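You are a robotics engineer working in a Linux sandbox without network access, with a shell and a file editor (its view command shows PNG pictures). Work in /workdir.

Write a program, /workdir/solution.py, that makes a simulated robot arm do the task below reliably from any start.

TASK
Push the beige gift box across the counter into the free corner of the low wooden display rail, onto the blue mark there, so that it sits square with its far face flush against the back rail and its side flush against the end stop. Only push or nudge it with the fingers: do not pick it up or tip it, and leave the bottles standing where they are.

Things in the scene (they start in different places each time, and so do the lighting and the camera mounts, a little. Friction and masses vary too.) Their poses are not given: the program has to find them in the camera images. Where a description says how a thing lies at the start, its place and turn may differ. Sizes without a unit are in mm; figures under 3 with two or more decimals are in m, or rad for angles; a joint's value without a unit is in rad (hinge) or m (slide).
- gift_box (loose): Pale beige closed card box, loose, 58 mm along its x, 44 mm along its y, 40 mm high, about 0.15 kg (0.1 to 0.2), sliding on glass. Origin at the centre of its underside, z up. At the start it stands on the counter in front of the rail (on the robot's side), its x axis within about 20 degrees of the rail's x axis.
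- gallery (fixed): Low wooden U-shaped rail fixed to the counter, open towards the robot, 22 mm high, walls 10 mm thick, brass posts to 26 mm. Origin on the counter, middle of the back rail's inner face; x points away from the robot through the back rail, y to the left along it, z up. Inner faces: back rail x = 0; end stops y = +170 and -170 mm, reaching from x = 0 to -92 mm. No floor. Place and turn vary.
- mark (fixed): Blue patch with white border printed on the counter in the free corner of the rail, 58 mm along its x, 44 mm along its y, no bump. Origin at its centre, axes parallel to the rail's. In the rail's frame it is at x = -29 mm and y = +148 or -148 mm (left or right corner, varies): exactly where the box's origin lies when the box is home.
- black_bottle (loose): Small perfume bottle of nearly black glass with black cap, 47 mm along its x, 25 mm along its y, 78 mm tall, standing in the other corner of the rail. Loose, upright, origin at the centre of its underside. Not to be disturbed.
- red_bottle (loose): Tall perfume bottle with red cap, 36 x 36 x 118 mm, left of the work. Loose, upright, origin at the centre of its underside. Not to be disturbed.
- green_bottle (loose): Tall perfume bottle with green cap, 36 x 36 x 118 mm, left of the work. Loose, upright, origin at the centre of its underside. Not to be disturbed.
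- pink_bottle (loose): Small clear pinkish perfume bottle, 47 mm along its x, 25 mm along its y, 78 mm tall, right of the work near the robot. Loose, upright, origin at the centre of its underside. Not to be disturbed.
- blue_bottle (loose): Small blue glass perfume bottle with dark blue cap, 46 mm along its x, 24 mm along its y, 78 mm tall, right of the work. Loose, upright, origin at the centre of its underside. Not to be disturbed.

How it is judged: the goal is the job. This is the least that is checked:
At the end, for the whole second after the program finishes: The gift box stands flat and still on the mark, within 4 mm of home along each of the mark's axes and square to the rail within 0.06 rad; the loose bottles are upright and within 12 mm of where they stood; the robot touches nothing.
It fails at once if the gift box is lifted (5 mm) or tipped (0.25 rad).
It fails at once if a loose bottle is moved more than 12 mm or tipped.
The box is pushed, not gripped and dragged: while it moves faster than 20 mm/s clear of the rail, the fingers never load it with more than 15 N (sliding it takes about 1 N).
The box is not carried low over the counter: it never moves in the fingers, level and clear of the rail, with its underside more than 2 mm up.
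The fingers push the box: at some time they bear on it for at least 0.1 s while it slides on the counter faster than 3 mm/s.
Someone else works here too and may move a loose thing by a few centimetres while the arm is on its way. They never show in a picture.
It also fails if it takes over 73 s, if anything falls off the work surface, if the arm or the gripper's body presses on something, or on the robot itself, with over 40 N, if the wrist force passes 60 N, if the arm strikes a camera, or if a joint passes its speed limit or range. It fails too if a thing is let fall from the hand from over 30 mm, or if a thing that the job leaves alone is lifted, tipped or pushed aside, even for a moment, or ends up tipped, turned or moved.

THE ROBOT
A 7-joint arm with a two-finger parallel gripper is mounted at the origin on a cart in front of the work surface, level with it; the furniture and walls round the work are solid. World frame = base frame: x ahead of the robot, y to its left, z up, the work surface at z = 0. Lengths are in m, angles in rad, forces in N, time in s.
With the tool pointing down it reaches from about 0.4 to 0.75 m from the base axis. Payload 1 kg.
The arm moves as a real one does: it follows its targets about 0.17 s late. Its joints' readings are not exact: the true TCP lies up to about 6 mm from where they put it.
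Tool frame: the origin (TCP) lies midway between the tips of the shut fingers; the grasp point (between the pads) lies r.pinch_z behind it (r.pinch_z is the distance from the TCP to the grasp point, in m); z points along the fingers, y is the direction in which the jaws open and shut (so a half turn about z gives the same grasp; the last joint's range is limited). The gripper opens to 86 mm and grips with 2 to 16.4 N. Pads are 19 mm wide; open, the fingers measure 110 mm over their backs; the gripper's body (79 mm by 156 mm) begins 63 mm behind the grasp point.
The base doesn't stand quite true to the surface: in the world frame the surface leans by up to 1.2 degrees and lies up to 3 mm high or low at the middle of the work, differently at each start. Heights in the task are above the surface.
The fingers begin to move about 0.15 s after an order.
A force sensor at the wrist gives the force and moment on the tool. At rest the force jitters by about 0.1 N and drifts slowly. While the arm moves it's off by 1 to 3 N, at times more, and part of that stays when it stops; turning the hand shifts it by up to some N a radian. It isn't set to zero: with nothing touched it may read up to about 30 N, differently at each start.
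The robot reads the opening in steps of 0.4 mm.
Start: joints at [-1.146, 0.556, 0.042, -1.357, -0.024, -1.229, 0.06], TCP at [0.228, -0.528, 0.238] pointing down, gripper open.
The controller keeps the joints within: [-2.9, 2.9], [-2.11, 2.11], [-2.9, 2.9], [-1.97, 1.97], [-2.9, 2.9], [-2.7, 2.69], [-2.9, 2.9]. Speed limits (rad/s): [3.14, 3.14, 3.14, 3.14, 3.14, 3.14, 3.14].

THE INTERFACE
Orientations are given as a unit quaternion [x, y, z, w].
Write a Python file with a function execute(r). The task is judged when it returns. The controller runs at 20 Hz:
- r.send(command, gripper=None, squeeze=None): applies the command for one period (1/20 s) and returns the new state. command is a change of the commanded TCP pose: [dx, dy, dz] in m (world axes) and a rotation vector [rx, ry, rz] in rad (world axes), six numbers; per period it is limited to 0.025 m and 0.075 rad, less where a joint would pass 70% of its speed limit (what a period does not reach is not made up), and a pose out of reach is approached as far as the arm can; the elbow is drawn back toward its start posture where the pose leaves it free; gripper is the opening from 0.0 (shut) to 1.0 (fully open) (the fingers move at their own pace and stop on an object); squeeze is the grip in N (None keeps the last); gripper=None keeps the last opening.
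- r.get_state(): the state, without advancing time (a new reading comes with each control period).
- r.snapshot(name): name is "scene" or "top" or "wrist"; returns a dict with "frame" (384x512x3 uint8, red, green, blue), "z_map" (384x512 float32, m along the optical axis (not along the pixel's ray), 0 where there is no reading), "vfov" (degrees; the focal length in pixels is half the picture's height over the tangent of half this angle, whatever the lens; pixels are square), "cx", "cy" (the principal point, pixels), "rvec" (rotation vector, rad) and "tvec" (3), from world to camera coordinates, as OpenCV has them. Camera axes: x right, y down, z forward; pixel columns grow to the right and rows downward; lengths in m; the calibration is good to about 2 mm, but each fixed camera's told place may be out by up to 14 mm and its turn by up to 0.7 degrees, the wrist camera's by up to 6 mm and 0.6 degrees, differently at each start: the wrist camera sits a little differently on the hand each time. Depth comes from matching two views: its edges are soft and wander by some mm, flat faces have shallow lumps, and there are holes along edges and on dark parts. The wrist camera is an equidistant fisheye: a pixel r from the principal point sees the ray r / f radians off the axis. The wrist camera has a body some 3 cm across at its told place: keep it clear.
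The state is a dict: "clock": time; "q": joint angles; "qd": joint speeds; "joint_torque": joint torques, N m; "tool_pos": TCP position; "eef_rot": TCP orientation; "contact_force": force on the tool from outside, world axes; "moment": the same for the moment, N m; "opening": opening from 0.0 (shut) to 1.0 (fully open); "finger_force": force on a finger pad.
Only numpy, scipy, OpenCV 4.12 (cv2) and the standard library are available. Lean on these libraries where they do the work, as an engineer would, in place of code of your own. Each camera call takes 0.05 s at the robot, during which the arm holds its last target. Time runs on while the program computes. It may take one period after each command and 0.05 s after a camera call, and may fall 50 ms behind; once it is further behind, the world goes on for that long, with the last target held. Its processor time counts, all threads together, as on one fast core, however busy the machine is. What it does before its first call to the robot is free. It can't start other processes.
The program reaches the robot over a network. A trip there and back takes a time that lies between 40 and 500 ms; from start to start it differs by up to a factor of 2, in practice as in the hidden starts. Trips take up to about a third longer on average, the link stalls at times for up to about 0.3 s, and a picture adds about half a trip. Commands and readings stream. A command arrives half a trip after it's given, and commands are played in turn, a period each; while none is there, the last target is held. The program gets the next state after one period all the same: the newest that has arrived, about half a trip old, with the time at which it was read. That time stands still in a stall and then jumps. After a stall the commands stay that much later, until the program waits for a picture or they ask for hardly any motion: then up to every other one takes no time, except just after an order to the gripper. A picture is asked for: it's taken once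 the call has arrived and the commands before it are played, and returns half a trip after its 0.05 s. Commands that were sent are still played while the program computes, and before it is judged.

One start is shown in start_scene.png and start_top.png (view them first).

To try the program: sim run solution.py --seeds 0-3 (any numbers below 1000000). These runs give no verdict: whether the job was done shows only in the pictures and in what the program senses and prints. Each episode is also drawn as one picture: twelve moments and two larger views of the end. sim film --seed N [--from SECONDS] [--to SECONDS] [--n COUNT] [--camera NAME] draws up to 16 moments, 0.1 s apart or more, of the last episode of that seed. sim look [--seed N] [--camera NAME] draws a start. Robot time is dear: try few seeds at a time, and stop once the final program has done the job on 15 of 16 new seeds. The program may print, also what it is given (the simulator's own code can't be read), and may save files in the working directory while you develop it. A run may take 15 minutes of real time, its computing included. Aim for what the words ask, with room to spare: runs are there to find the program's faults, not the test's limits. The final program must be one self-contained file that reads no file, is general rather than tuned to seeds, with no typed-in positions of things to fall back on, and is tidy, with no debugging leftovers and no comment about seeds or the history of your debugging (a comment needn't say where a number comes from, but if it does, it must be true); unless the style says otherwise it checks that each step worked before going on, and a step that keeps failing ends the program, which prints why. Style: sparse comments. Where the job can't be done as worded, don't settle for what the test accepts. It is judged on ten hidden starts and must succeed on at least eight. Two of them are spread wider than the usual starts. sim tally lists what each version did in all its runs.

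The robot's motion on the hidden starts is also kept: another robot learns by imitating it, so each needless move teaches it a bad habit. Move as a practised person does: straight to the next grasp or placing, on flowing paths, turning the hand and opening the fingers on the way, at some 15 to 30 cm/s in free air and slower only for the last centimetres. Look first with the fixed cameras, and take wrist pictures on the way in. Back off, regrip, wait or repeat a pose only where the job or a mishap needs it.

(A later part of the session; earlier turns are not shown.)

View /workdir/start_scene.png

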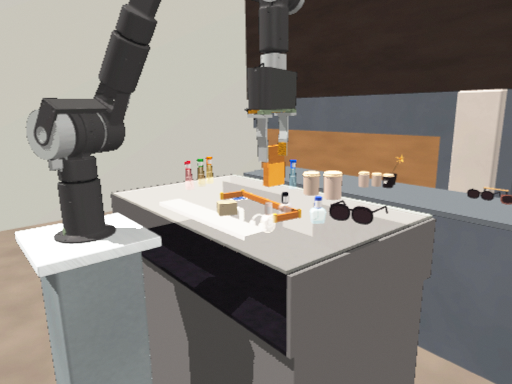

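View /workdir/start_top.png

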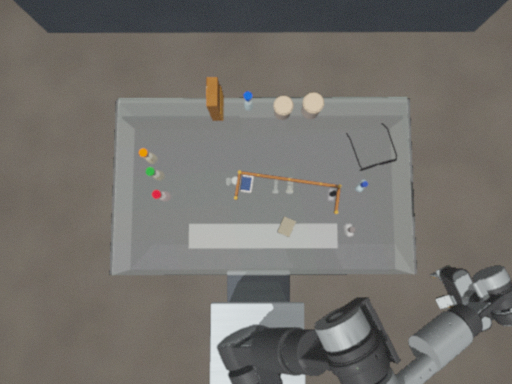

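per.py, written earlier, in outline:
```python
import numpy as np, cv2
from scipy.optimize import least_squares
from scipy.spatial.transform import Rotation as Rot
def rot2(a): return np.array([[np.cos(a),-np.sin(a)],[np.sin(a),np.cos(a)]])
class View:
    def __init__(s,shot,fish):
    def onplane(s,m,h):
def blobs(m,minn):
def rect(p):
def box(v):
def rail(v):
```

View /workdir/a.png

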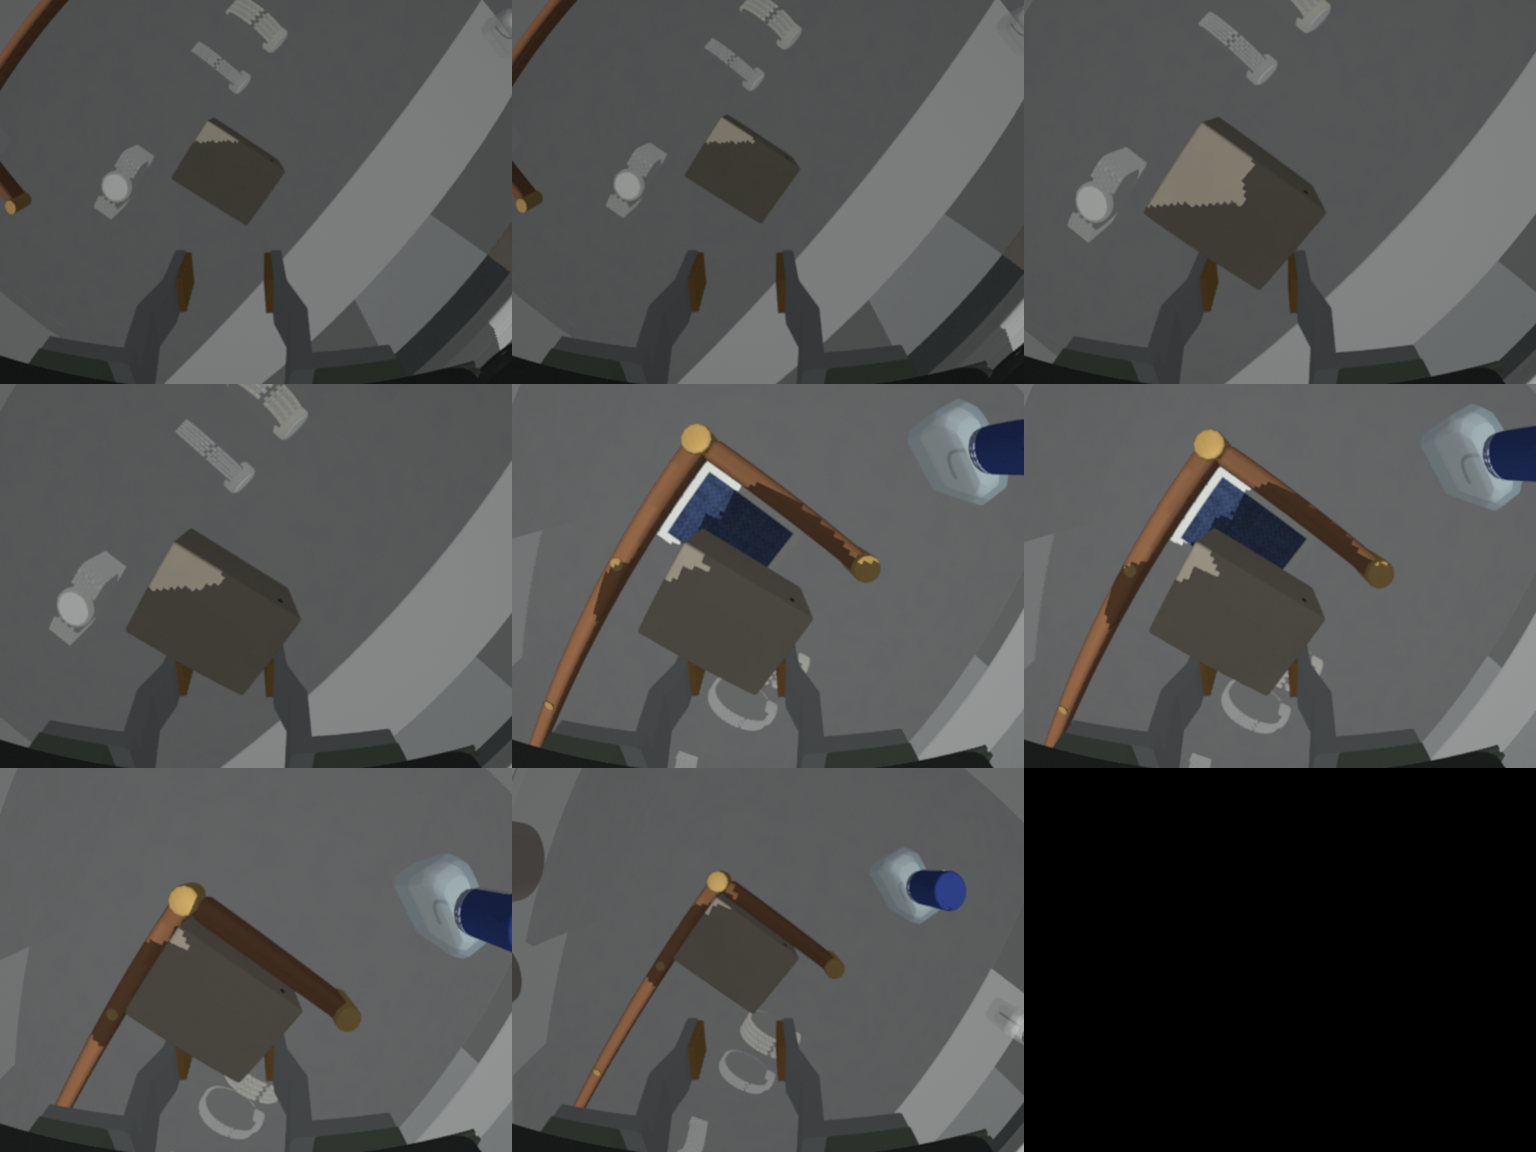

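```bash
cd /workdir; cat > v5.py <<'E'
from per import *
import pickle,sys
np.set_printoptions(precision=1,suppress=True,linewidth=200)
d=pickle.load(open('data/e0.pkl','rb'))
ims=[]
for k,(p,s,i) in enumerate(d['shots']):
    v=View(p,1);b=box(v)
    H,S,V=v.hsv.transpose(2,0,1)
    m=(H>3)&(H<18)&(S>90)&(abs(v.h-.022)<.004)
    pts=v.P[m][:,:2]
    x0=d['rail']
    def res(x):
        q=(pts-x[:2])@rot2(x[2]);d1=q[:,0]-.005;d2=abs(q[:,1])-.175
        return np.where(abs(d1)<abs(d2),d1,d2)
    x=least_squares(res,x0,loss='soft_l1',f_scale=.004).x
    x=least_squares(res,x,loss='cauchy',f_scale=.006).x
    home=x[:2]+rot2(x[2])@[-.029,-.148]
    print(k,v.plane*1000,b[1]*1000,'%.1f %.1f %.1f %.1f'%(b[2]*1000,b[3]*1000,np.degrees(b[4]),b[6]*1000),'home',home*1000,'%.2f'%np.degrees(x[2]),(b[1]-home)@rot2(x[2])*1000)
    if k in(4,6,7):
        zz=cv2.applyColorMap(np.nan_to_num(np.clip((v.h+.005)/.05*255,0,255)).astype('u1'),cv2.COLORMAP_JET)
        im=np.zeros((384,512,3),'u1')
        q=(v.P[...,:2]-x[:2])@rot2(x[2])
        mm=v.ok&(v.h<.05)&(q[...,1]>-.16)&(q[...,1]<-.135)
        for a,h,c in zip(q[mm][:,0],v.h[mm],v.rgb[mm]): cv2.circle(im,(int(400+a*5000),int(180-h*4000)),0,[int(min(255,t*2.5)) for t in c[::-1]])
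        mm=v.ok&(v.h<.05)&(q[...,0]>-.05)&(q[...,0]<-.02)
        for a,h,c in zip(q[mm][:,1],v.h[mm],v.rgb[mm]): cv2.circle(im,(int(400+(-a-.17)*5000),int(370-h*4000)),0,[int(min(255,t*2.5)) for t in c[::-1]])
        for xx in(400,450):cv2.line(im,(xx,0),(xx,384),(0,255,0))
        ims.append(np.hstack([zz,cv2.applyColorMap(np.clip(S*2.,0,255).astype('u1'),cv2.COLORMAP_JET),im]))
cv2.imwrite('a.png',np.vstack(ims))
E
python3 v5.py
```

View /workdir/a.png

```text
0 [12.  18.2 -0.3] [506.6 -14.3] 57.7 44.8 3.0 40.1 home [ 628.1 -210.5] -11.04 [-156.8  169.4]
1 [12.  18.  -0.3] [506.5 -14.2] 57.6 44.5 3.0 40.1 home [ 627.9 -210.5] -11.08 [-156.8  169.3]
2 [11.6 18.2 -0. ] [505.5 -15.1] 57.7 45.6 3.4 40.1 home [-468.  -770.7] -49.16 [  65.  1230.7]
3 [11.5 17.8 -0. ] [500.5  -7.7] 70.9 69.5 7.5 40.1 home [-733.6 4349.7] 15.41 [   31.7 -4528.6]
4 [13.  14.2 -1.6] [ 555.5 -290.7] 43.7 29.3 -32.6 41.5 home [ 628.1 -208. ] -11.40 [-54.8 -95.4]
5 [13.  14.2 -1.6] [ 555.7 -290.8] 43.9 29.2 -32.4 41.5 home [ 628.2 -208. ] -11.44 [-54.6 -95.5]
6 [12.5 14.4 -1.4] [ 555.6 -291.9] 46.3 27.6 -31.0 41.5 home [ 629.  -208.9] -11.15 [-55.9 -95.6]
7 [12.8 14.2 -1.5] [ 629.8 -208.6] 58.0 45.2 -11.9 40.1 home [ 629.7 -208.4] -11.19 [ 0.1 -0.2]
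```

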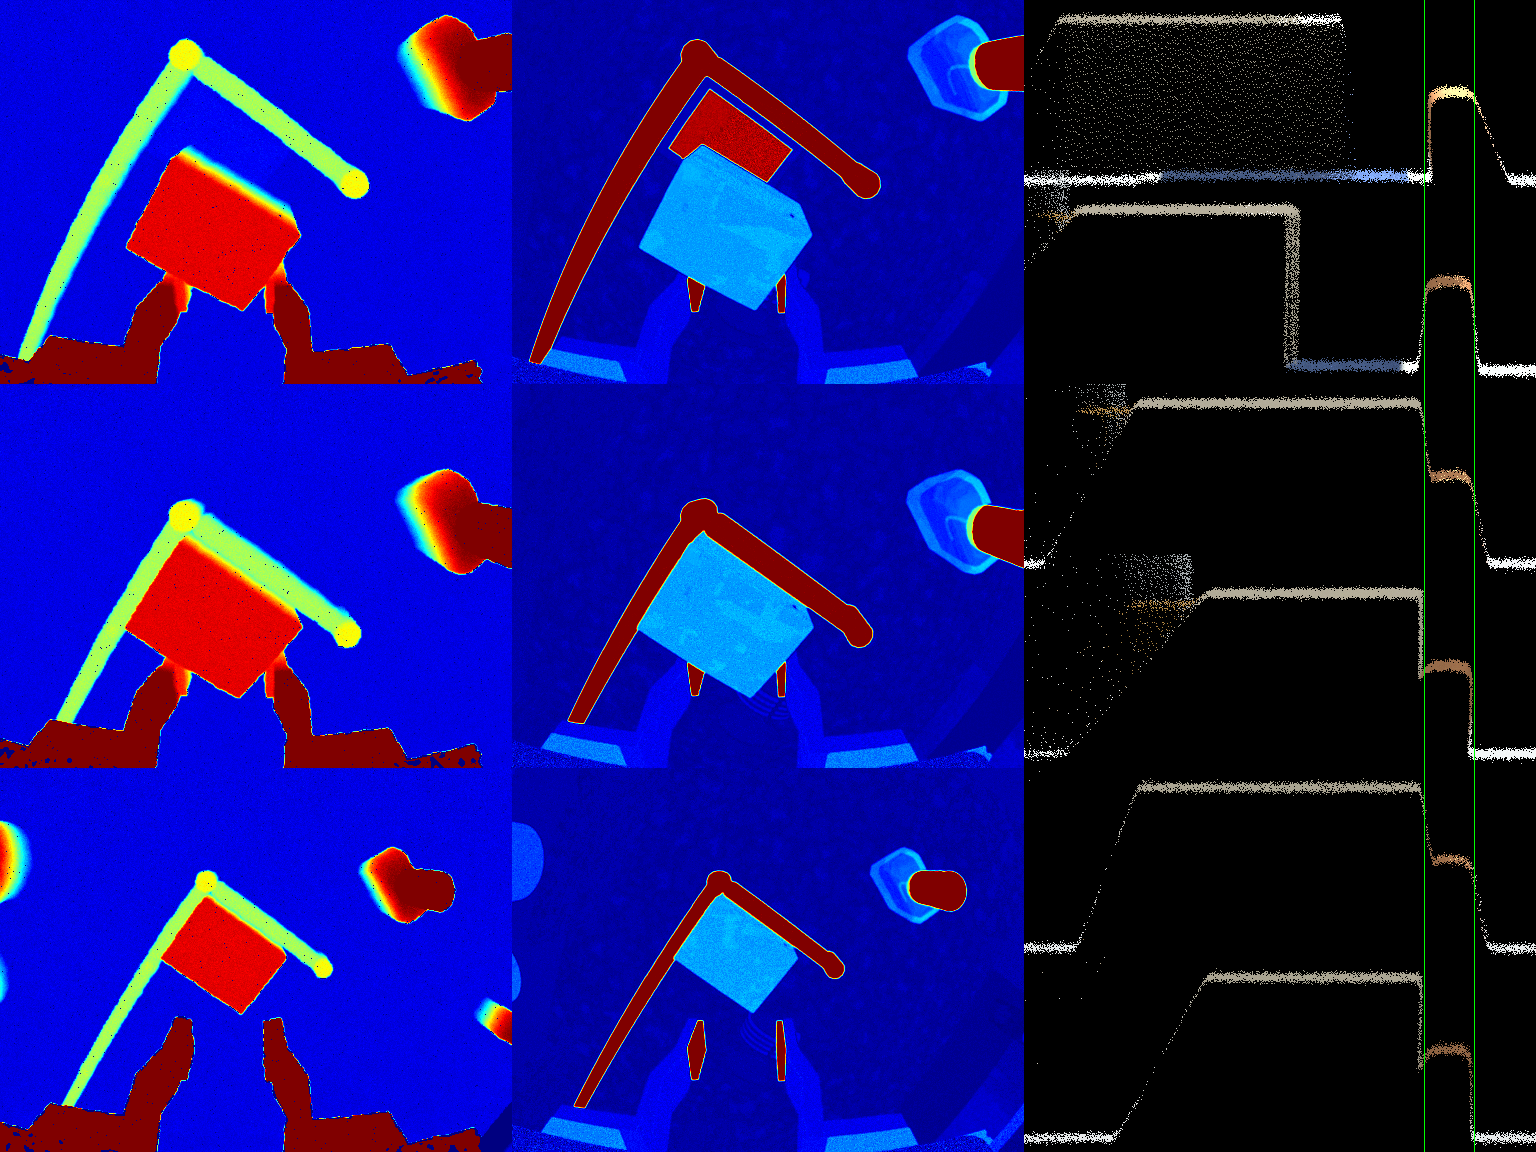

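```bash
cd /workdir; python3 - <<'E'
import pickle,numpy as np
from scipy.spatial.transform import Rotation as R
np.set_printoptions(precision=4,suppress=True)
for k in range(5):
    d=pickle.load(open(f'data/g{k}.pkl','rb'));p=d['wrist'];s=d['state']
    Rm=R.from_rotvec(p['rvec']); c=-Rm.inv().apply(p['tvec']);T=R.from_quat(s['eef_rot']); print(T.inv().apply(c-s['tool_pos']),((T.inv()*Rm.inv()).as_rotvec()))
d=pickle.load(open('data/e0.pkl','rb'))
for i in(0,78,120,170,224):print(d['log'][i][2]['tool_pos'],d['log'][i][2]['q'])
E
cat > solution.py <<'E'
"""Push the gift box into the free corner of the display rail.

The half-open fingers straddle the box's trailing corner, one behind it and one beside it, and
steer it diagonally home without gripping. Planar poses are (x, y, yaw); a path is rows of
(x, y, z, yaw, top speed).
"""
import cv2
import numpy as np
from scipy.interpolate import BPoly
from scipy.optimize import least_squares
from scipy.spatial.transform import Rotation

BOX_HALF = np.array([0.029, 0.022])
BOX_HEIGHT = 0.040
RAIL_HALF_SPAN, RAIL_DEPTH, RAIL_WALL, RAIL_HEIGHT = 0.170, 0.092, 0.010, 0.022

PERIOD = 0.05
ARM_START = np.array([0.228, -0.528, 0.238])
FULL_OPENING = 0.086
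PAD_FRONT, PAD_TOP = 0.009, -0.028  # tool x and z
CAMERA_PLACE = np.array([0.0786, 0.0137, -0.1447])  # wrist camera, tool frame
CAMERA_TURN = Rotation.from_rotvec([-0.2364, -0.2373, 1.5574])

OPENING = float(np.hypot(*BOX_HALF))  # the pads meet the middles of two faces
PUSH_HEIGHT, HOVER_HEIGHT = 0.013, 0.075
STAGING = 0.040  # the last look is taken this far short of home
AIR_SPEED, NEAR_SPEED, PUSH_SPEED, TOUCH_SPEED = 0.28, 0.16, 0.13, 0.04
ACCELERATION = 0.6
TURN_LENGTH = 0.2  # metres of path that one radian counts as
SEATED_FORCE, BUMP_FORCE = 3.0, 14.0
HOME_GAP, HOME_TURN = 0.0015, 0.03
TRIES = 3


class Failure(Exception):
    pass


def turn(angle):
    c, s = np.cos(angle), np.sin(angle)
    return np.array([[c, -s], [s, c]])


def compose(frame, pose):
    return np.r_[frame[:2] + turn(frame[2]) @ pose[:2], frame[2] + pose[2]]


def relative(frame, pose):
    return np.r_[local(frame, pose[:2]), pose[2] - frame[2]]


def local(frame, points):
    return (points - frame[:2]) @ turn(frame[2])


def ahead(pose, distance):
    return compose(pose, [distance, 0, 0])


def heading(rotation):
    x_axis = rotation.apply([1, 0, 0])
    return np.arctan2(x_axis[1], x_axis[0])


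def curve(*controls):
    return BPoly(np.array(controls)[:, None, :], [0, 1])(np.linspace(0, 1, 80))


class View:
    """A picture as world points with their heights above the counter."""

    def __init__(self, shot, fisheye=False):
        depth = shot["z_map"]
        rows, cols = depth.shape
        focal = rows / 2 / np.tan(np.radians(shot["vfov"]) / 2)
        u, v = np.meshgrid((np.arange(cols) - shot["cx"]) / focal,
                           (np.arange(rows) - shot["cy"]) / focal)
        if fisheye:
            angle = np.hypot(u, v) + 1e-9
            stretch = np.tan(angle) / angle
            u, v = u * stretch, v * stretch
        self.rotation = Rotation.from_rotvec(shot["rvec"]).inv()
        self.eye = -self.rotation.apply(shot["tvec"])
        self.rays = np.dstack([u, v, np.ones_like(u)]) @ self.rotation.as_matrix().T
        self.points = self.eye + self.rays * np.where(depth > 0, depth, np.nan)[..., None]
        self.hue, self.saturation, _ = cv2.split(cv2.cvtColor(shot["frame"], cv2.COLOR_RGB2HSV))
        self.orange = (self.hue > 3) & (self.hue < 32) & (self.saturation > 80)
        self.hidden = np.zeros(depth.shape, bool)
        self.plane = self.height = None

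    def fit_counter(self):
        points = self.points[::4, ::4].reshape(-1, 3)
        points = points[abs(points[:, 2]) < 0.05]
        if len(points) < 500:
            raise Failure("the counter is not in view")
        basis = np.c_[points[:, :2], np.ones(len(points))]
        plane = np.array([0, 0, np.median(points[:, 2])])
        for band in (0.02, 0.01, 0.005, 0.003):
            near = abs(basis @ plane - points[:, 2]) < band
            plane = np.linalg.lstsq(basis[near], points[near, 2], rcond=None)[0]
        self.plane = plane
        self.height = self.points @ np.r_[-plane[:2], 1] - plane[2]

    def at_height(self, pixels, height):
        """Where the pixels' rays cross the given height above the counter."""
        rays, normal = self.rays[pixels], np.r_[-self.plane[:2], 1]
        reach = (self.plane[2] + height - self.eye @ normal) / (rays @ normal)
        return self.eye[:2] + rays[:, :2] * reach[:, None]


def morph(mask, operation, size):
    return cv2.morphologyEx(mask.astype(np.uint8), operation, np.ones((size, size))) > 0


def blobs(mask, join, least):
    count, labels = cv2.connectedComponents(morph(mask, cv2.MORPH_DILATE, join).astype(np.uint8))
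    sizes = np.bincount(labels[mask], minlength=count)
    return [mask & (labels == i) for i in np.flatnonzero(sizes >= least)]


def bounding_box(points):
    """The pose, x along the long side, and the size of the least rectangle round the points."""
    centre, size, angle = cv2.minAreaRect((points * 1000).astype(np.float32))
    yaw = np.radians(angle) + (np.pi / 2 if size[0] < size[1] else 0)
    return np.r_[np.array(centre) / 1000, yaw], np.sort(size)[::-1] / 1000


def rail_distances(rail, points):
    """Distances from the centre lines of the back rail and of the nearer end stop."""
    x, y = local(rail, points).T
    back = x - RAIL_WALL / 2
    side = abs(y) - RAIL_HALF_SPAN - RAIL_WALL / 2
    return (np.hypot(back, np.maximum(side, 0)),
            np.hypot(side, x - np.clip(x, -RAIL_DEPTH, RAIL_WALL / 2)))


def fit_rail(points, guess):
    """The rail's pose, and whether both the back rail and an end stop bear it out."""
    points = points[::len(points) // 600 + 1]

    def residuals(rail):
        # The weak pull to the guess holds any direction that the picture leaves open.
        return np.r_[np.minimum(*rail_distances(rail, points)), 0.1 * (rail - guess)]

    rail = least_squares(residuals, guess, loss="soft_l1", f_scale=0.005, x_scale=[1, 1, 5]).x
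    rail = least_squares(residuals, rail, loss="cauchy", f_scale=0.006, x_scale=[1, 1, 5]).x
    back, side = rail_distances(rail, points)
    support = min(np.sum((back < 0.006) & (side > 0.02)), np.sum((side < 0.006) & (back > 0.02)))
    return rail, support >= 20


def find_rail(view):
    outline = np.array([2 * (RAIL_HALF_SPAN + RAIL_WALL), RAIL_DEPTH + RAIL_WALL])
    low = ~(abs(view.height - RAIL_HEIGHT / 2) > 0.025)
    for blob in blobs(view.orange & low, 7, 150):
        points = view.at_height(blob, RAIL_HEIGHT)
        pose, size = bounding_box(points)
        if np.all(abs(size - outline) < 0.035):
            pose[2] = pose[2] % np.pi - np.pi / 2
            rail, whole = fit_rail(points, ahead(pose, (RAIL_DEPTH - RAIL_WALL) / 2))
            if whole:
                return rail
    raise Failure("the rail is not in view")


def refine_rail(view, rail):
    crest = view.orange & ~view.hidden & (abs(view.height - RAIL_HEIGHT) < 0.004)
    points = view.points[crest][:, :2]
    points = points[np.minimum(*rail_distances(rail, points)) < 0.04]
    return fit_rail(points, rail) if len(points) > 100 else (rail, False)


def mark_in_rail(side):
    return np.array([-BOX_HALF[0], side * (RAIL_HALF_SPAN - BOX_HALF[1]), 0])


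def find_side(view, rail):
    """+1 if the mark is in the left corner, -1 if in the right."""
    blue = (view.hue > 95) & (view.hue < 130) & (view.saturation > 70) & (abs(view.height) < 0.015)
    points = local(rail, view.at_height(blue, 0))
    counts = {side: np.all(abs(points - mark_in_rail(side)[:2]) < BOX_HALF, axis=1).sum()
              for side in (1, -1)}
    side = max(counts, key=counts.get)
    if counts[side] < 25:
        raise Failure("the blue mark is not in view")
    return side


def find_box(view, rail, tolerance):
    """Fit the lid's outline; the tolerance suits the camera's noise."""
    lid = (abs(view.height - BOX_HEIGHT) < tolerance) & ~view.hidden
    lid = morph(morph(lid, cv2.MORPH_CLOSE, 3), cv2.MORPH_OPEN, 5)
    unseen = view.hidden | (view.height > BOX_HEIGHT + 0.015)
    unseen = morph(unseen, cv2.MORPH_OPEN, 3)
    unseen[[0, -1]] = unseen[:, [0, -1]] = True
    unseen = morph(unseen, cv2.MORPH_DILATE, 7)
    fits = []
    for blob in blobs(lid, 3, 100):
        pose, size = bounding_box(view.at_height(blob, BOX_HEIGHT))
        solid = morph(blob, cv2.MORPH_CLOSE, 9)
        edge = view.at_height(solid & ~morph(solid, cv2.MORPH_ERODE, 3) & ~unseen, BOX_HEIGHT)
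        if np.any(abs(size - 2 * BOX_HALF) > 0.012) or len(edge) < 30:
            continue

        def residuals(fit):
            return np.max(abs(local(fit, edge)) - BOX_HALF, axis=1) - fit[3]

        fit = least_squares(residuals, np.r_[pose, 0], loss="soft_l1", f_scale=tolerance / 5,
                            x_scale=[1, 1, 30, 1])
        fits.append((np.mean(abs(fit.fun)) + abs(fit.x[3]) / 2, fit.x[:3]))
    error, box = min(fits, key=lambda fit: fit[0], default=(np.inf, None))
    if error > tolerance / 2:
        raise Failure("the gift box is not in view")
    box[2] = rail[2] + (box[2] - rail[2] + np.pi / 2) % np.pi - np.pi / 2
    return box


def camera_error(view, in_tool):
    """How far the pads appear from where they are, in the tool frame."""
    pads = in_tool[view.orange & np.all(abs(in_tool) < [0.025, 0.04, 0.045], axis=2)]
    pads = pads[pads[:, 2] < 0.01]
    left, right = pads[pads[:, 1] < 0, 1], pads[pads[:, 1] > 0, 1]
    if min(len(left), len(right)) < 40:
        raise Failure("the finger pads are not in view")
    return np.array([np.percentile(pads[:, 0], 98) - PAD_FRONT,
                     (np.percentile(left, 85) + np.percentile(right, 15)) / 2,
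                     np.percentile(pads[:, 2], 2) - PAD_TOP])


class Arm:
    """Streams paths with the tool pointing down, keeping count of the commanded pose."""

    def __init__(self, robot):
        self.robot = robot
        self.target = np.r_[ARM_START, self.measured()[3]]

    def measured(self):
        state = self.robot.get_state()
        return np.r_[state["tool_pos"], heading(Rotation.from_quat(state["eef_rot"]))]

    def here(self, speed):
        return np.r_[self.target, speed]

    def step(self, pose):
        move = pose - self.target
        self.target = pose
        return self.robot.send(np.r_[move[:3], 0, 0, move[3]], gripper=OPENING / FULL_OPENING)

    def follow(self, *pieces, force_limit=BUMP_FORCE, until=None):
        """Run through the pieces without stopping. Returns how it ended."""
        path = np.vstack(pieces)
        steps = np.linalg.norm(np.diff(path[:, :4], axis=0) * [1, 1, 1, TURN_LENGTH], axis=1)
        path = path[np.r_[True, steps > 1e-7]]
        steps = steps[steps > 1e-7]
        ramp = 2 * ACCELERATION * np.r_[0, np.cumsum(steps)]
        square = np.r_[0, path[1:-1, 4] ** 2, 0]
        square = np.minimum(np.minimum.accumulate(square - ramp) + ramp,
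                            np.minimum.accumulate((square + ramp)[::-1])[::-1] - ramp)
        speed = np.sqrt(np.maximum(square, 1e-8))
        times = np.r_[0, np.cumsum(2 * steps / (speed[1:] + speed[:-1]))]
        ticks = np.linspace(0, times[-1], int(np.ceil(times[-1] / PERIOD)) + 1)[1:]
        rest = self.robot.get_state()["contact_force"]
        for pose in np.column_stack([np.interp(ticks, times, column) for column in path.T[:4]]):
            force = self.step(pose)["contact_force"] - rest
            if until and until(force):
                return "felt"
            if np.linalg.norm(force) > force_limit:
                return "bumped"
        return "arrived"

    def settle(self):
        """Wait for the arm, and take up its pose if it fell short of the commanded one."""
        for _ in range(20):
            self.step(self.target)
        self.target = self.measured()


class Job:
    def __init__(self, robot):
        self.robot = robot
        self.arm = Arm(robot)
        self.camera_error = None
        self.plane = self.rail = self.side = self.box = self.hand = None
        self.corner_seen = False

    @property
    def home(self):
        return compose(self.rail, mark_in_rail(self.side))

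    @property
    def straddle(self):
        """The hand's pose in the box's frame when both pads touch it."""
        middle = -BOX_HALF / 2 * [1, self.side]
        return ahead(np.r_[middle, self.side * np.arctan2(*BOX_HALF)], -PAD_FRONT)

    def point(self, pose, height, speed):
        return np.r_[pose[:2], self.plane @ np.r_[pose[:2], 1] + height, pose[2], speed]

    def survey(self):
        for tries_left in reversed(range(TRIES)):
            try:
                view = View(self.robot.snapshot("top"))
                view.fit_counter()
                self.plane = view.plane
                self.rail = find_rail(view)
                self.side = find_side(view, self.rail)
                self.box = find_box(view, self.rail, 0.010)
                return
            except Failure:
                if not tries_left:
                    raise

    def look(self):
        """Update the hand, counter, rail and box from one wrist picture."""
        view = View(self.robot.snapshot("wrist"), fisheye=True)
        tool = view.rotation * CAMERA_TURN.inv()
        tcp = view.eye - tool.apply(CAMERA_PLACE)
        in_tool = (view.points - tcp) @ tool.as_matrix()
        if self.camera_error is None:
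            self.camera_error = camera_error(view, in_tool)
        shift = tool.apply(self.camera_error)
        view.eye -= shift
        view.points -= shift
        x, y, z = np.moveaxis(in_tool - self.camera_error, 2, 0)
        view.hidden = ((abs(x) < PAD_FRONT + 0.003) & (z < 0.003)
                       & (abs(abs(y) - OPENING / 2 - 0.006) < 0.009))
        view.fit_counter()
        self.hand = np.r_[tcp[:2], heading(tool)]
        self.plane = view.plane
        self.rail, self.corner_seen = refine_rail(view, self.rail)
        self.box = find_box(view, self.rail, 0.004)
        if np.linalg.norm(tcp - self.arm.target[:3]) > 0.02:
            self.arm.settle()

    def look_from_above(self):
        for tries_left in reversed(range(TRIES)):
            try:
                return self.look()
            except Failure:
                if not tries_left:
                    raise
                start = self.arm.here(NEAR_SPEED)
                self.arm.follow(curve(start, start + [0, 0, 0.06, 0, 0]))

    def approach(self):
        """Swing in high over the bottles and come down to a hover behind the box."""
        start = self.arm.here(AIR_SPEED)
        end = self.point(ahead(compose(self.box, self.straddle), -0.025), HOVER_HEIGHT, AIR_SPEED)
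        via = end + (start - end) * [0.1, 0.15, 0.8, 0.1, 0]
        if self.arm.follow(curve(start, via, end), force_limit=25) == "bumped":
            raise Failure("the arm met something on its way to the box")

    def descent(self):
        """The path down behind the box, ending just short of it."""
        touch = compose(self.box, self.straddle)
        above = self.point(ahead(touch, -0.020), HOVER_HEIGHT, NEAR_SPEED)
        behind = self.point(ahead(touch, -0.020), PUSH_HEIGHT, 2 * TOUCH_SPEED)
        return curve(self.arm.here(NEAR_SPEED), above, above, behind, behind,
                     self.point(ahead(touch, -0.004), PUSH_HEIGHT, TOUCH_SPEED))

    def push(self):
        """Come down and steer the box to just short of the corner. True if it came along."""
        direction = np.r_[np.cos(self.straddle[2]), np.sin(self.straddle[2]), 0]
        first = compose(self.box, 0.005 * direction)
        last = compose(self.home, -STAGING * direction)
        chord = turn(-self.rail[2]) @ (last - first)[:2]
        # On the way the box is turned so that it travels roughly along its diagonal.
        bearing = np.arctan2(self.side * chord[1], chord[0])
        slant = self.side * (bearing - np.clip(bearing, 0.5, 1.15))
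        handle = min(0.025, np.linalg.norm(chord) / 4) * direction
        second, third = compose(first, handle), compose(last, -handle)
        second[2] = third[2] = self.rail[2] + slant
        boxes = curve(first, second, third, last)
        speeds = np.minimum(np.linspace(TOUCH_SPEED, 4 * PUSH_SPEED, len(boxes)), PUSH_SPEED)
        stroke = [self.point(compose(box, self.straddle), PUSH_HEIGHT, speed)
                  for box, speed in zip(boxes, speeds)]
        if self.arm.follow(self.descent(), stroke) == "bumped":
            print("The hand met something while pushing.")
            return False
        try:
            self.look()
        except Failure as reason:
            print(f"After the push {reason}.")
            return False
        slip = relative(self.straddle, relative(self.box, self.hand))
        if abs(slip[0]) > 0.006 or abs(slip[1]) > 0.012 or abs(slip[2]) > 0.3:
            print("The box is not at the fingers after the push.")
            return False
        return self.corner_seen

    def seat(self, lead_in, hand_on_box):
        """Slide the box into the corner, slowing down, until the rail is felt."""
        goal = compose(self.home, hand_on_box)
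        inward = np.r_[turn(self.rail[2]) @ [1, self.side] / np.sqrt(2), 0]
        start = lead_in[-1]
        gap = np.linalg.norm(goal[:2] - start[:2])
        slide = curve(start, self.point(goal - inward * gap / 3, PUSH_HEIGHT, 0),
                      self.point(goal, PUSH_HEIGHT, 0))
        slide[:, 4] = 0.015 + 3 * np.linalg.norm(slide[:, :2] - goal[:2], axis=1)
        depths = np.linspace(0, 0.011, 23)
        press = [self.point(goal + inward * depth, PUSH_HEIGHT, 0.015 if depth < 0.003 else 0.005)
                 for depth in depths]

        def seated(force):
            pressing = (self.arm.target[:2] - goal[:2]) @ inward[:2] > 0.003
            return pressing and -force[:2] @ inward[:2] > SEATED_FORCE

        ending = self.arm.follow(lead_in, slide, press, until=seated)
        if ending != "felt":
            print("The hand met something early." if ending == "bumped" else "No rail was felt.")

    def withdraw(self):
        """Back off level before rising, so that the pads cannot drag the box up."""
        x, y, z, yaw = self.arm.measured()
        clear = ahead(np.array([x, y, yaw]), -0.028)
        level = np.r_[clear[:2], max(z, self.arm.target[2]), self.arm.target[3], NEAR_SPEED / 2]
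        top = self.point(ahead(clear, -0.005), HOVER_HEIGHT, NEAR_SPEED)
        top[3] = level[3]
        self.arm.follow(curve(self.arm.here(NEAR_SPEED / 2), level, level, level, top),
                        force_limit=np.inf)

    def run(self):
        self.survey()
        self.approach()
        self.look_from_above()
        for _ in range(TRIES):
            if self.corner_seen and np.linalg.norm(self.box[:2] - self.home[:2]) < STAGING + 0.02:
                self.seat(self.descent(), self.straddle)
            elif self.push():
                self.seat([self.arm.here(PUSH_SPEED)], relative(self.box, self.hand))
            self.withdraw()
            self.look_from_above()
            error = relative(self.home, self.box)
            print(f"Box from home: {error[0] * 1000:.1f} mm, {error[1] * 1000:.1f} mm, "
                  f"{error[2]:.3f} rad.")
            if self.corner_seen and np.all(abs(error) < [HOME_GAP, HOME_GAP, HOME_TURN]):
                return
        raise Failure(f"the box is still not home after {TRIES} pushes")


def execute(r):
    try:
        Job(r).run()
        print("Done: the box is home.")
    except Failure as reason:
        print(f"Stopped: {reason}.")
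E
cat > off.py <<'E'
import pickle,numpy as np,time,solution as S
np.set_printoptions(precision=4,suppress=True,linewidth=200)
class Fake:
    def __init__(s,d): s.d=d
    def get_state(s): return s.d['state']
    def snapshot(s,n): return s.shot
for k in range(6):
    d=pickle.load(open(f'data/g{k}.pkl','rb'));f=Fake(d)
    for n in('top','top2'):
        f.shot=d[n];j=S.Job(f);t=time.process_time();j.survey();print(k,j.rail,j.side,j.box,S.relative(j.rail,j.box),time.process_time()-t)
e=pickle.load(open('data/e0.pkl','rb'))
j.rail=e['rail']+[.02,-.015,.01];j.side=-1;j.arm.settle=lambda:0
for p,s,i in e['shots']:
    f.shot=p;t=time.process_time();j.look();print(j.camera_error,j.home,j.corner_seen,j.box,S.relative(j.home,j.box),S.relative(j.straddle,S.relative(j.box,j.hand)),round(time.process_time()-t,3))
E
OMP_NUM_THREADS=1 OPENBLAS_NUM_THREADS=1 python3 off.py
```

```text
[ 0.0786  0.0137 -0.1447] [-0.2365 -0.2373  1.5572]
[ 0.0786  0.0138 -0.1447] [-0.2365 -0.2373  1.5573]
[ 0.0786  0.0137 -0.1447] [-0.2365 -0.2373  1.5572]
[ 0.0786  0.0138 -0.1447] [-0.2366 -0.2373  1.5574]
[ 0.0786  0.0136 -0.1447] [-0.2364 -0.2374  1.557 ]
[ 0.2276 -0.5241  0.2355] [-1.1464  0.5558  0.0435 -1.3655 -0.0216 -1.2293  0.0603]
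[0.4858 0.0136 0.0926] [ 0.0618  0.5707  0.03   -1.8357 -0.0369 -0.7332  1.0388]
[0.4813 0.011  0.0151] [ 0.0914  0.7184 -0.0186 -1.8754  0.0076 -0.5451  0.9403]
[ 0.5122 -0.0302  0.0145] [ 0.0206  0.7646 -0.0411 -1.7658  0.0357 -0.6086  0.8786]
[ 0.6053 -0.1621  0.013 ] [-0.2235  0.9217  0.008  -1.3762 -0.0198 -0.8404  0.9199]
0 [0.7014 0.0156 0.0361] -1 [ 0.5416  0.029  -0.1013] [-0.1592  0.0192 -0.1374] 0.06935333200000005
0 [0.7013 0.0155 0.0365] -1 [ 0.5414  0.0274 -0.1158] [-0.1594  0.0177 -0.1523] 0.04704441800000003
1 [ 0.6944 -0.0666 -0.2018] -1 [ 0.5136 -0.0102  0.1424] [-0.1884  0.019   0.3442] 0.04832873500000001
1 [ 0.6943 -0.0667 -0.2015] -1 [ 0.5131 -0.0107  0.1042] [-0.1888  0.0186  0.3057] 0.041705353
2 [0.6627 0.0524 0.1797] -1 [ 0.5201  0.0108 -0.0356] [-0.1477 -0.0154 -0.2154] 0.04404067900000008
2 [0.6627 0.0524 0.1795] -1 [ 0.519   0.0108 -0.0141] [-0.1488 -0.0153 -0.1935] 0.043405660000000124
3 [ 0.6852  0.0693 -0.1636] -1 [0.529  0.087  0.1188] [-0.157  -0.008   0.2824] 0.05540857999999993
3 [ 0.6853  0.0692 -0.1637] -1 [0.5302 0.0881 0.1645] [-0.1561 -0.0066  0.3282] 0.04422527399999998
4 [ 0.6662 -0.0287 -0.1772] -1 [0.5243 0.0378 0.1464] [-0.1514  0.0404  0.3236] 0.04897191700000003
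4 [ 0.6662 -0.0287 -0.1773] -1 [0.526  0.0383 0.1438] [-0.1498  0.0411  0.3211] 0.046095322999999855
5 [ 0.634  -0.0542 -0.0961] 1 [ 0.4967 -0.011  -0.1639] [-0.1408  0.0298 -0.0678] 0.04729017800000013
5 [ 0.634  -0.0543 -0.0961] 1 [ 0.4975 -0.0105 -0.1409] [-0.1401  0.0305 -0.0448] 0.043949873000000084
[-0.0029  0.0021 -0.0025] [ 0.6315 -0.2114 -0.1928] True [ 0.51   -0.0153  0.0611] [-0.1569  0.1692  0.2539] [-0.0087  0.0041 -0.0634] 0.092
[-0.0029  0.0021 -0.0025] [ 0.6311 -0.2114 -0.1941] True [ 0.51   -0.0153  0.0594] [-0.1567  0.1691  0.2535] [-0.0108  0.0056 -0.062 ] 0.068
[-0.0029  0.0021 -0.0025] [ 0.6311 -0.2114 -0.1941] False [ 0.509  -0.0159  0.0593] [-0.1576  0.1683  0.2535] [-0.0126  0.0005 -0.0068] 0.065
[-0.0029  0.0021 -0.0025] [ 0.6311 -0.2114 -0.1941] False [ 0.5121 -0.019   0.1254] [-0.1539  0.1658  0.3195] [-0.0007  0.0026 -0.0744] 0.064
[-0.0029  0.0021 -0.0025] [ 0.6319 -0.2097 -0.1966] True [ 0.6189 -0.1826 -0.1119] [-0.018   0.0241  0.0848] [-0.0007  0.003  -0.0889] 0.076
[-0.0029  0.0021 -0.0025] [ 0.6314 -0.2097 -0.1966] True [ 0.6209 -0.1847 -0.1189] [-0.0152  0.0225  0.0777] [-0.001   0.0028 -0.0845] 0.073
[-0.0029  0.0021 -0.0025] [ 0.6321 -0.2109 -0.1925] True [ 0.6319 -0.2111 -0.192 ] [-0.0002 -0.0003  0.0005] [-0.0003  0.0012 -0.0122] 0.076
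[-0.0029  0.0021 -0.0025] [ 0.6331 -0.2102 -0.1937] True [ 0.6328 -0.2102 -0.1947] [-0.0002 -0.     -0.001 ] [-0.0045  0.001  -0.008 ] 0.074
```

```bash
cd /workdir; cat > kin.py <<'E'
import pickle,numpy as np
from scipy.spatial.transform import Rotation as R
from scipy.optimize import least_squares
np.set_printoptions(precision=4,suppress=True)
d=pickle.load(open('data/e0.pkl','rb'))
Q=np.array([l[2]['q'] for l in d['log']]);P=np.array([l[2]['tool_pos'] for l in d['log']]);O=R.from_quat([l[2]['eef_rot'] for l in d['log']])
import itertools
def chain(Q,sg):
    Rs=[];C=R.identity(len(Q))
    for i,a in enumerate('zyzyzyz'):
        C=C*R.from_euler(a,(sg[i]*Q[:,i])[:,None]);Rs.append(C)
    return Rs
best=[]
for sg in itertools.product([1,-1],repeat=7):
    D=chain(Q,sg)[-1].inv()*O; best.append(((D*D[0].inv()).magnitude().max(),sg,D[0].as_rotvec()))
best.sort(key=lambda b:b[0]);print(best[:3]);sg=best[0][1]
Rs=chain(Q,sg)
def fk(x): return np.array([0,0,x[0]])+Rs[2].apply([x[4],0,x[1]])+Rs[3].apply([x[5],0,x[2]])+Rs[5].apply([0,0,x[3]])
f=least_squares(lambda x:(fk(x)-P).ravel(),[.3,.4,.4,.3,0,0]);print(f.x,abs(f.fun).max())
E
python3 kin.py; time sim look --seed 10 --camera top; ls pics
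```

```text
[(np.float64(8.819956212465217e-16), (1, 1, 1, -1, 1, -1, 1), array([-0.    ,  0.    , -3.1416])), (np.float64(0.04644034318778965), (1, -1, 1, 1, 1, 1, 1), array([-0.0274, -0.0066, -3.1415])), (np.float64(0.11979035373327898), (1, 1, 1, -1, -1, -1, 1), array([-0.0038, -0.0636,  3.1265]))]
[ 2.558   0.476   0.3634  2.5897 -0.0171  0.0226] 0.03395384584335481
picture: /workdir/pics/look_1.png
film_7_0.png
look_1.png

real	0m3.796s
user	0m0.054s
sys	0m0.010s
```

```bash
cd /workdir; cat >> kin.py <<'E'
print()
for name in('A',):
    A=np.concatenate([np.tile(np.eye(3),(len(Q),1,1))[:,:,2:]]+[Rs[i].as_matrix() for i in range(7)],axis=2)
    # links: allow x,z in each frame
    cols=[0,1+3*0,1+3*1+2,1+3*2,1+3*2+1,1+3*3,1+3*3+2,1+3*4+1,1+3*5,1+3*5+2,1+3*6,1+3*6+1]
    M=A[:,:,cols].reshape(-1,len(cols));x,_,rk,sv=np.linalg.lstsq(M,P.ravel(),rcond=None);print(x,rk,abs(M@x-P.ravel()).max())
E
python3 kin.py; for s in $(seq 11 33); do sim look --seed $s --camera top >/dev/null; done; ls pics; python3 - <<'E'
import cv2,numpy as np
ims=[cv2.imread(f'/workdir/pics/look_{i}.png') for i in range(1,25)]
print(ims[0].shape)
ims=[cv2.resize(i,(512,384),interpolation=cv2.INTER_AREA)[120:290,120:420] for i in ims]
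cv2.imwrite('/workdir/a.png',cv2.resize(np.vstack([np.hstack(ims[i:i+4]) for i in range(0,24,4)]),None,fx=1.4,fy=1.4))
E
```

View /workdir/a.png

```text
[(np.float64(8.819956212465217e-16), (1, 1, 1, -1, 1, -1, 1), array([-0.    ,  0.    , -3.1416])), (np.float64(0.04644034318778965), (1, -1, 1, 1, 1, 1, 1), array([-0.0274, -0.0066, -3.1415])), (np.float64(0.11979035373327898), (1, 1, 1, -1, -1, -1, 1), array([-0.0038, -0.0636,  3.1265]))]
[ 2.558   0.476   0.3634  2.5897 -0.0171  0.0226] 0.03395384584335481

[ 0.1828  0.0163  0.4473  0.0056 -0.022   0.0242  0.3653 -0.0185  0.0135
  0.1759  0.0077  0.0151] 12 0.00273125252342743
film_7_0.png
look_1.png
look_10.png
look_11.png
look_12.png
look_13.png
look_14.png
look_15.png
look_16.png
look_17.png
look_18.png
look_19.png
look_2.png
look_20.png
look_21.png
look_22.png
look_23.png
look_24.png
look_3.png
look_4.png
look_5.png
look_6.png
look_7.png
look_8.png
look_9.png
(384, 512, 3)
```

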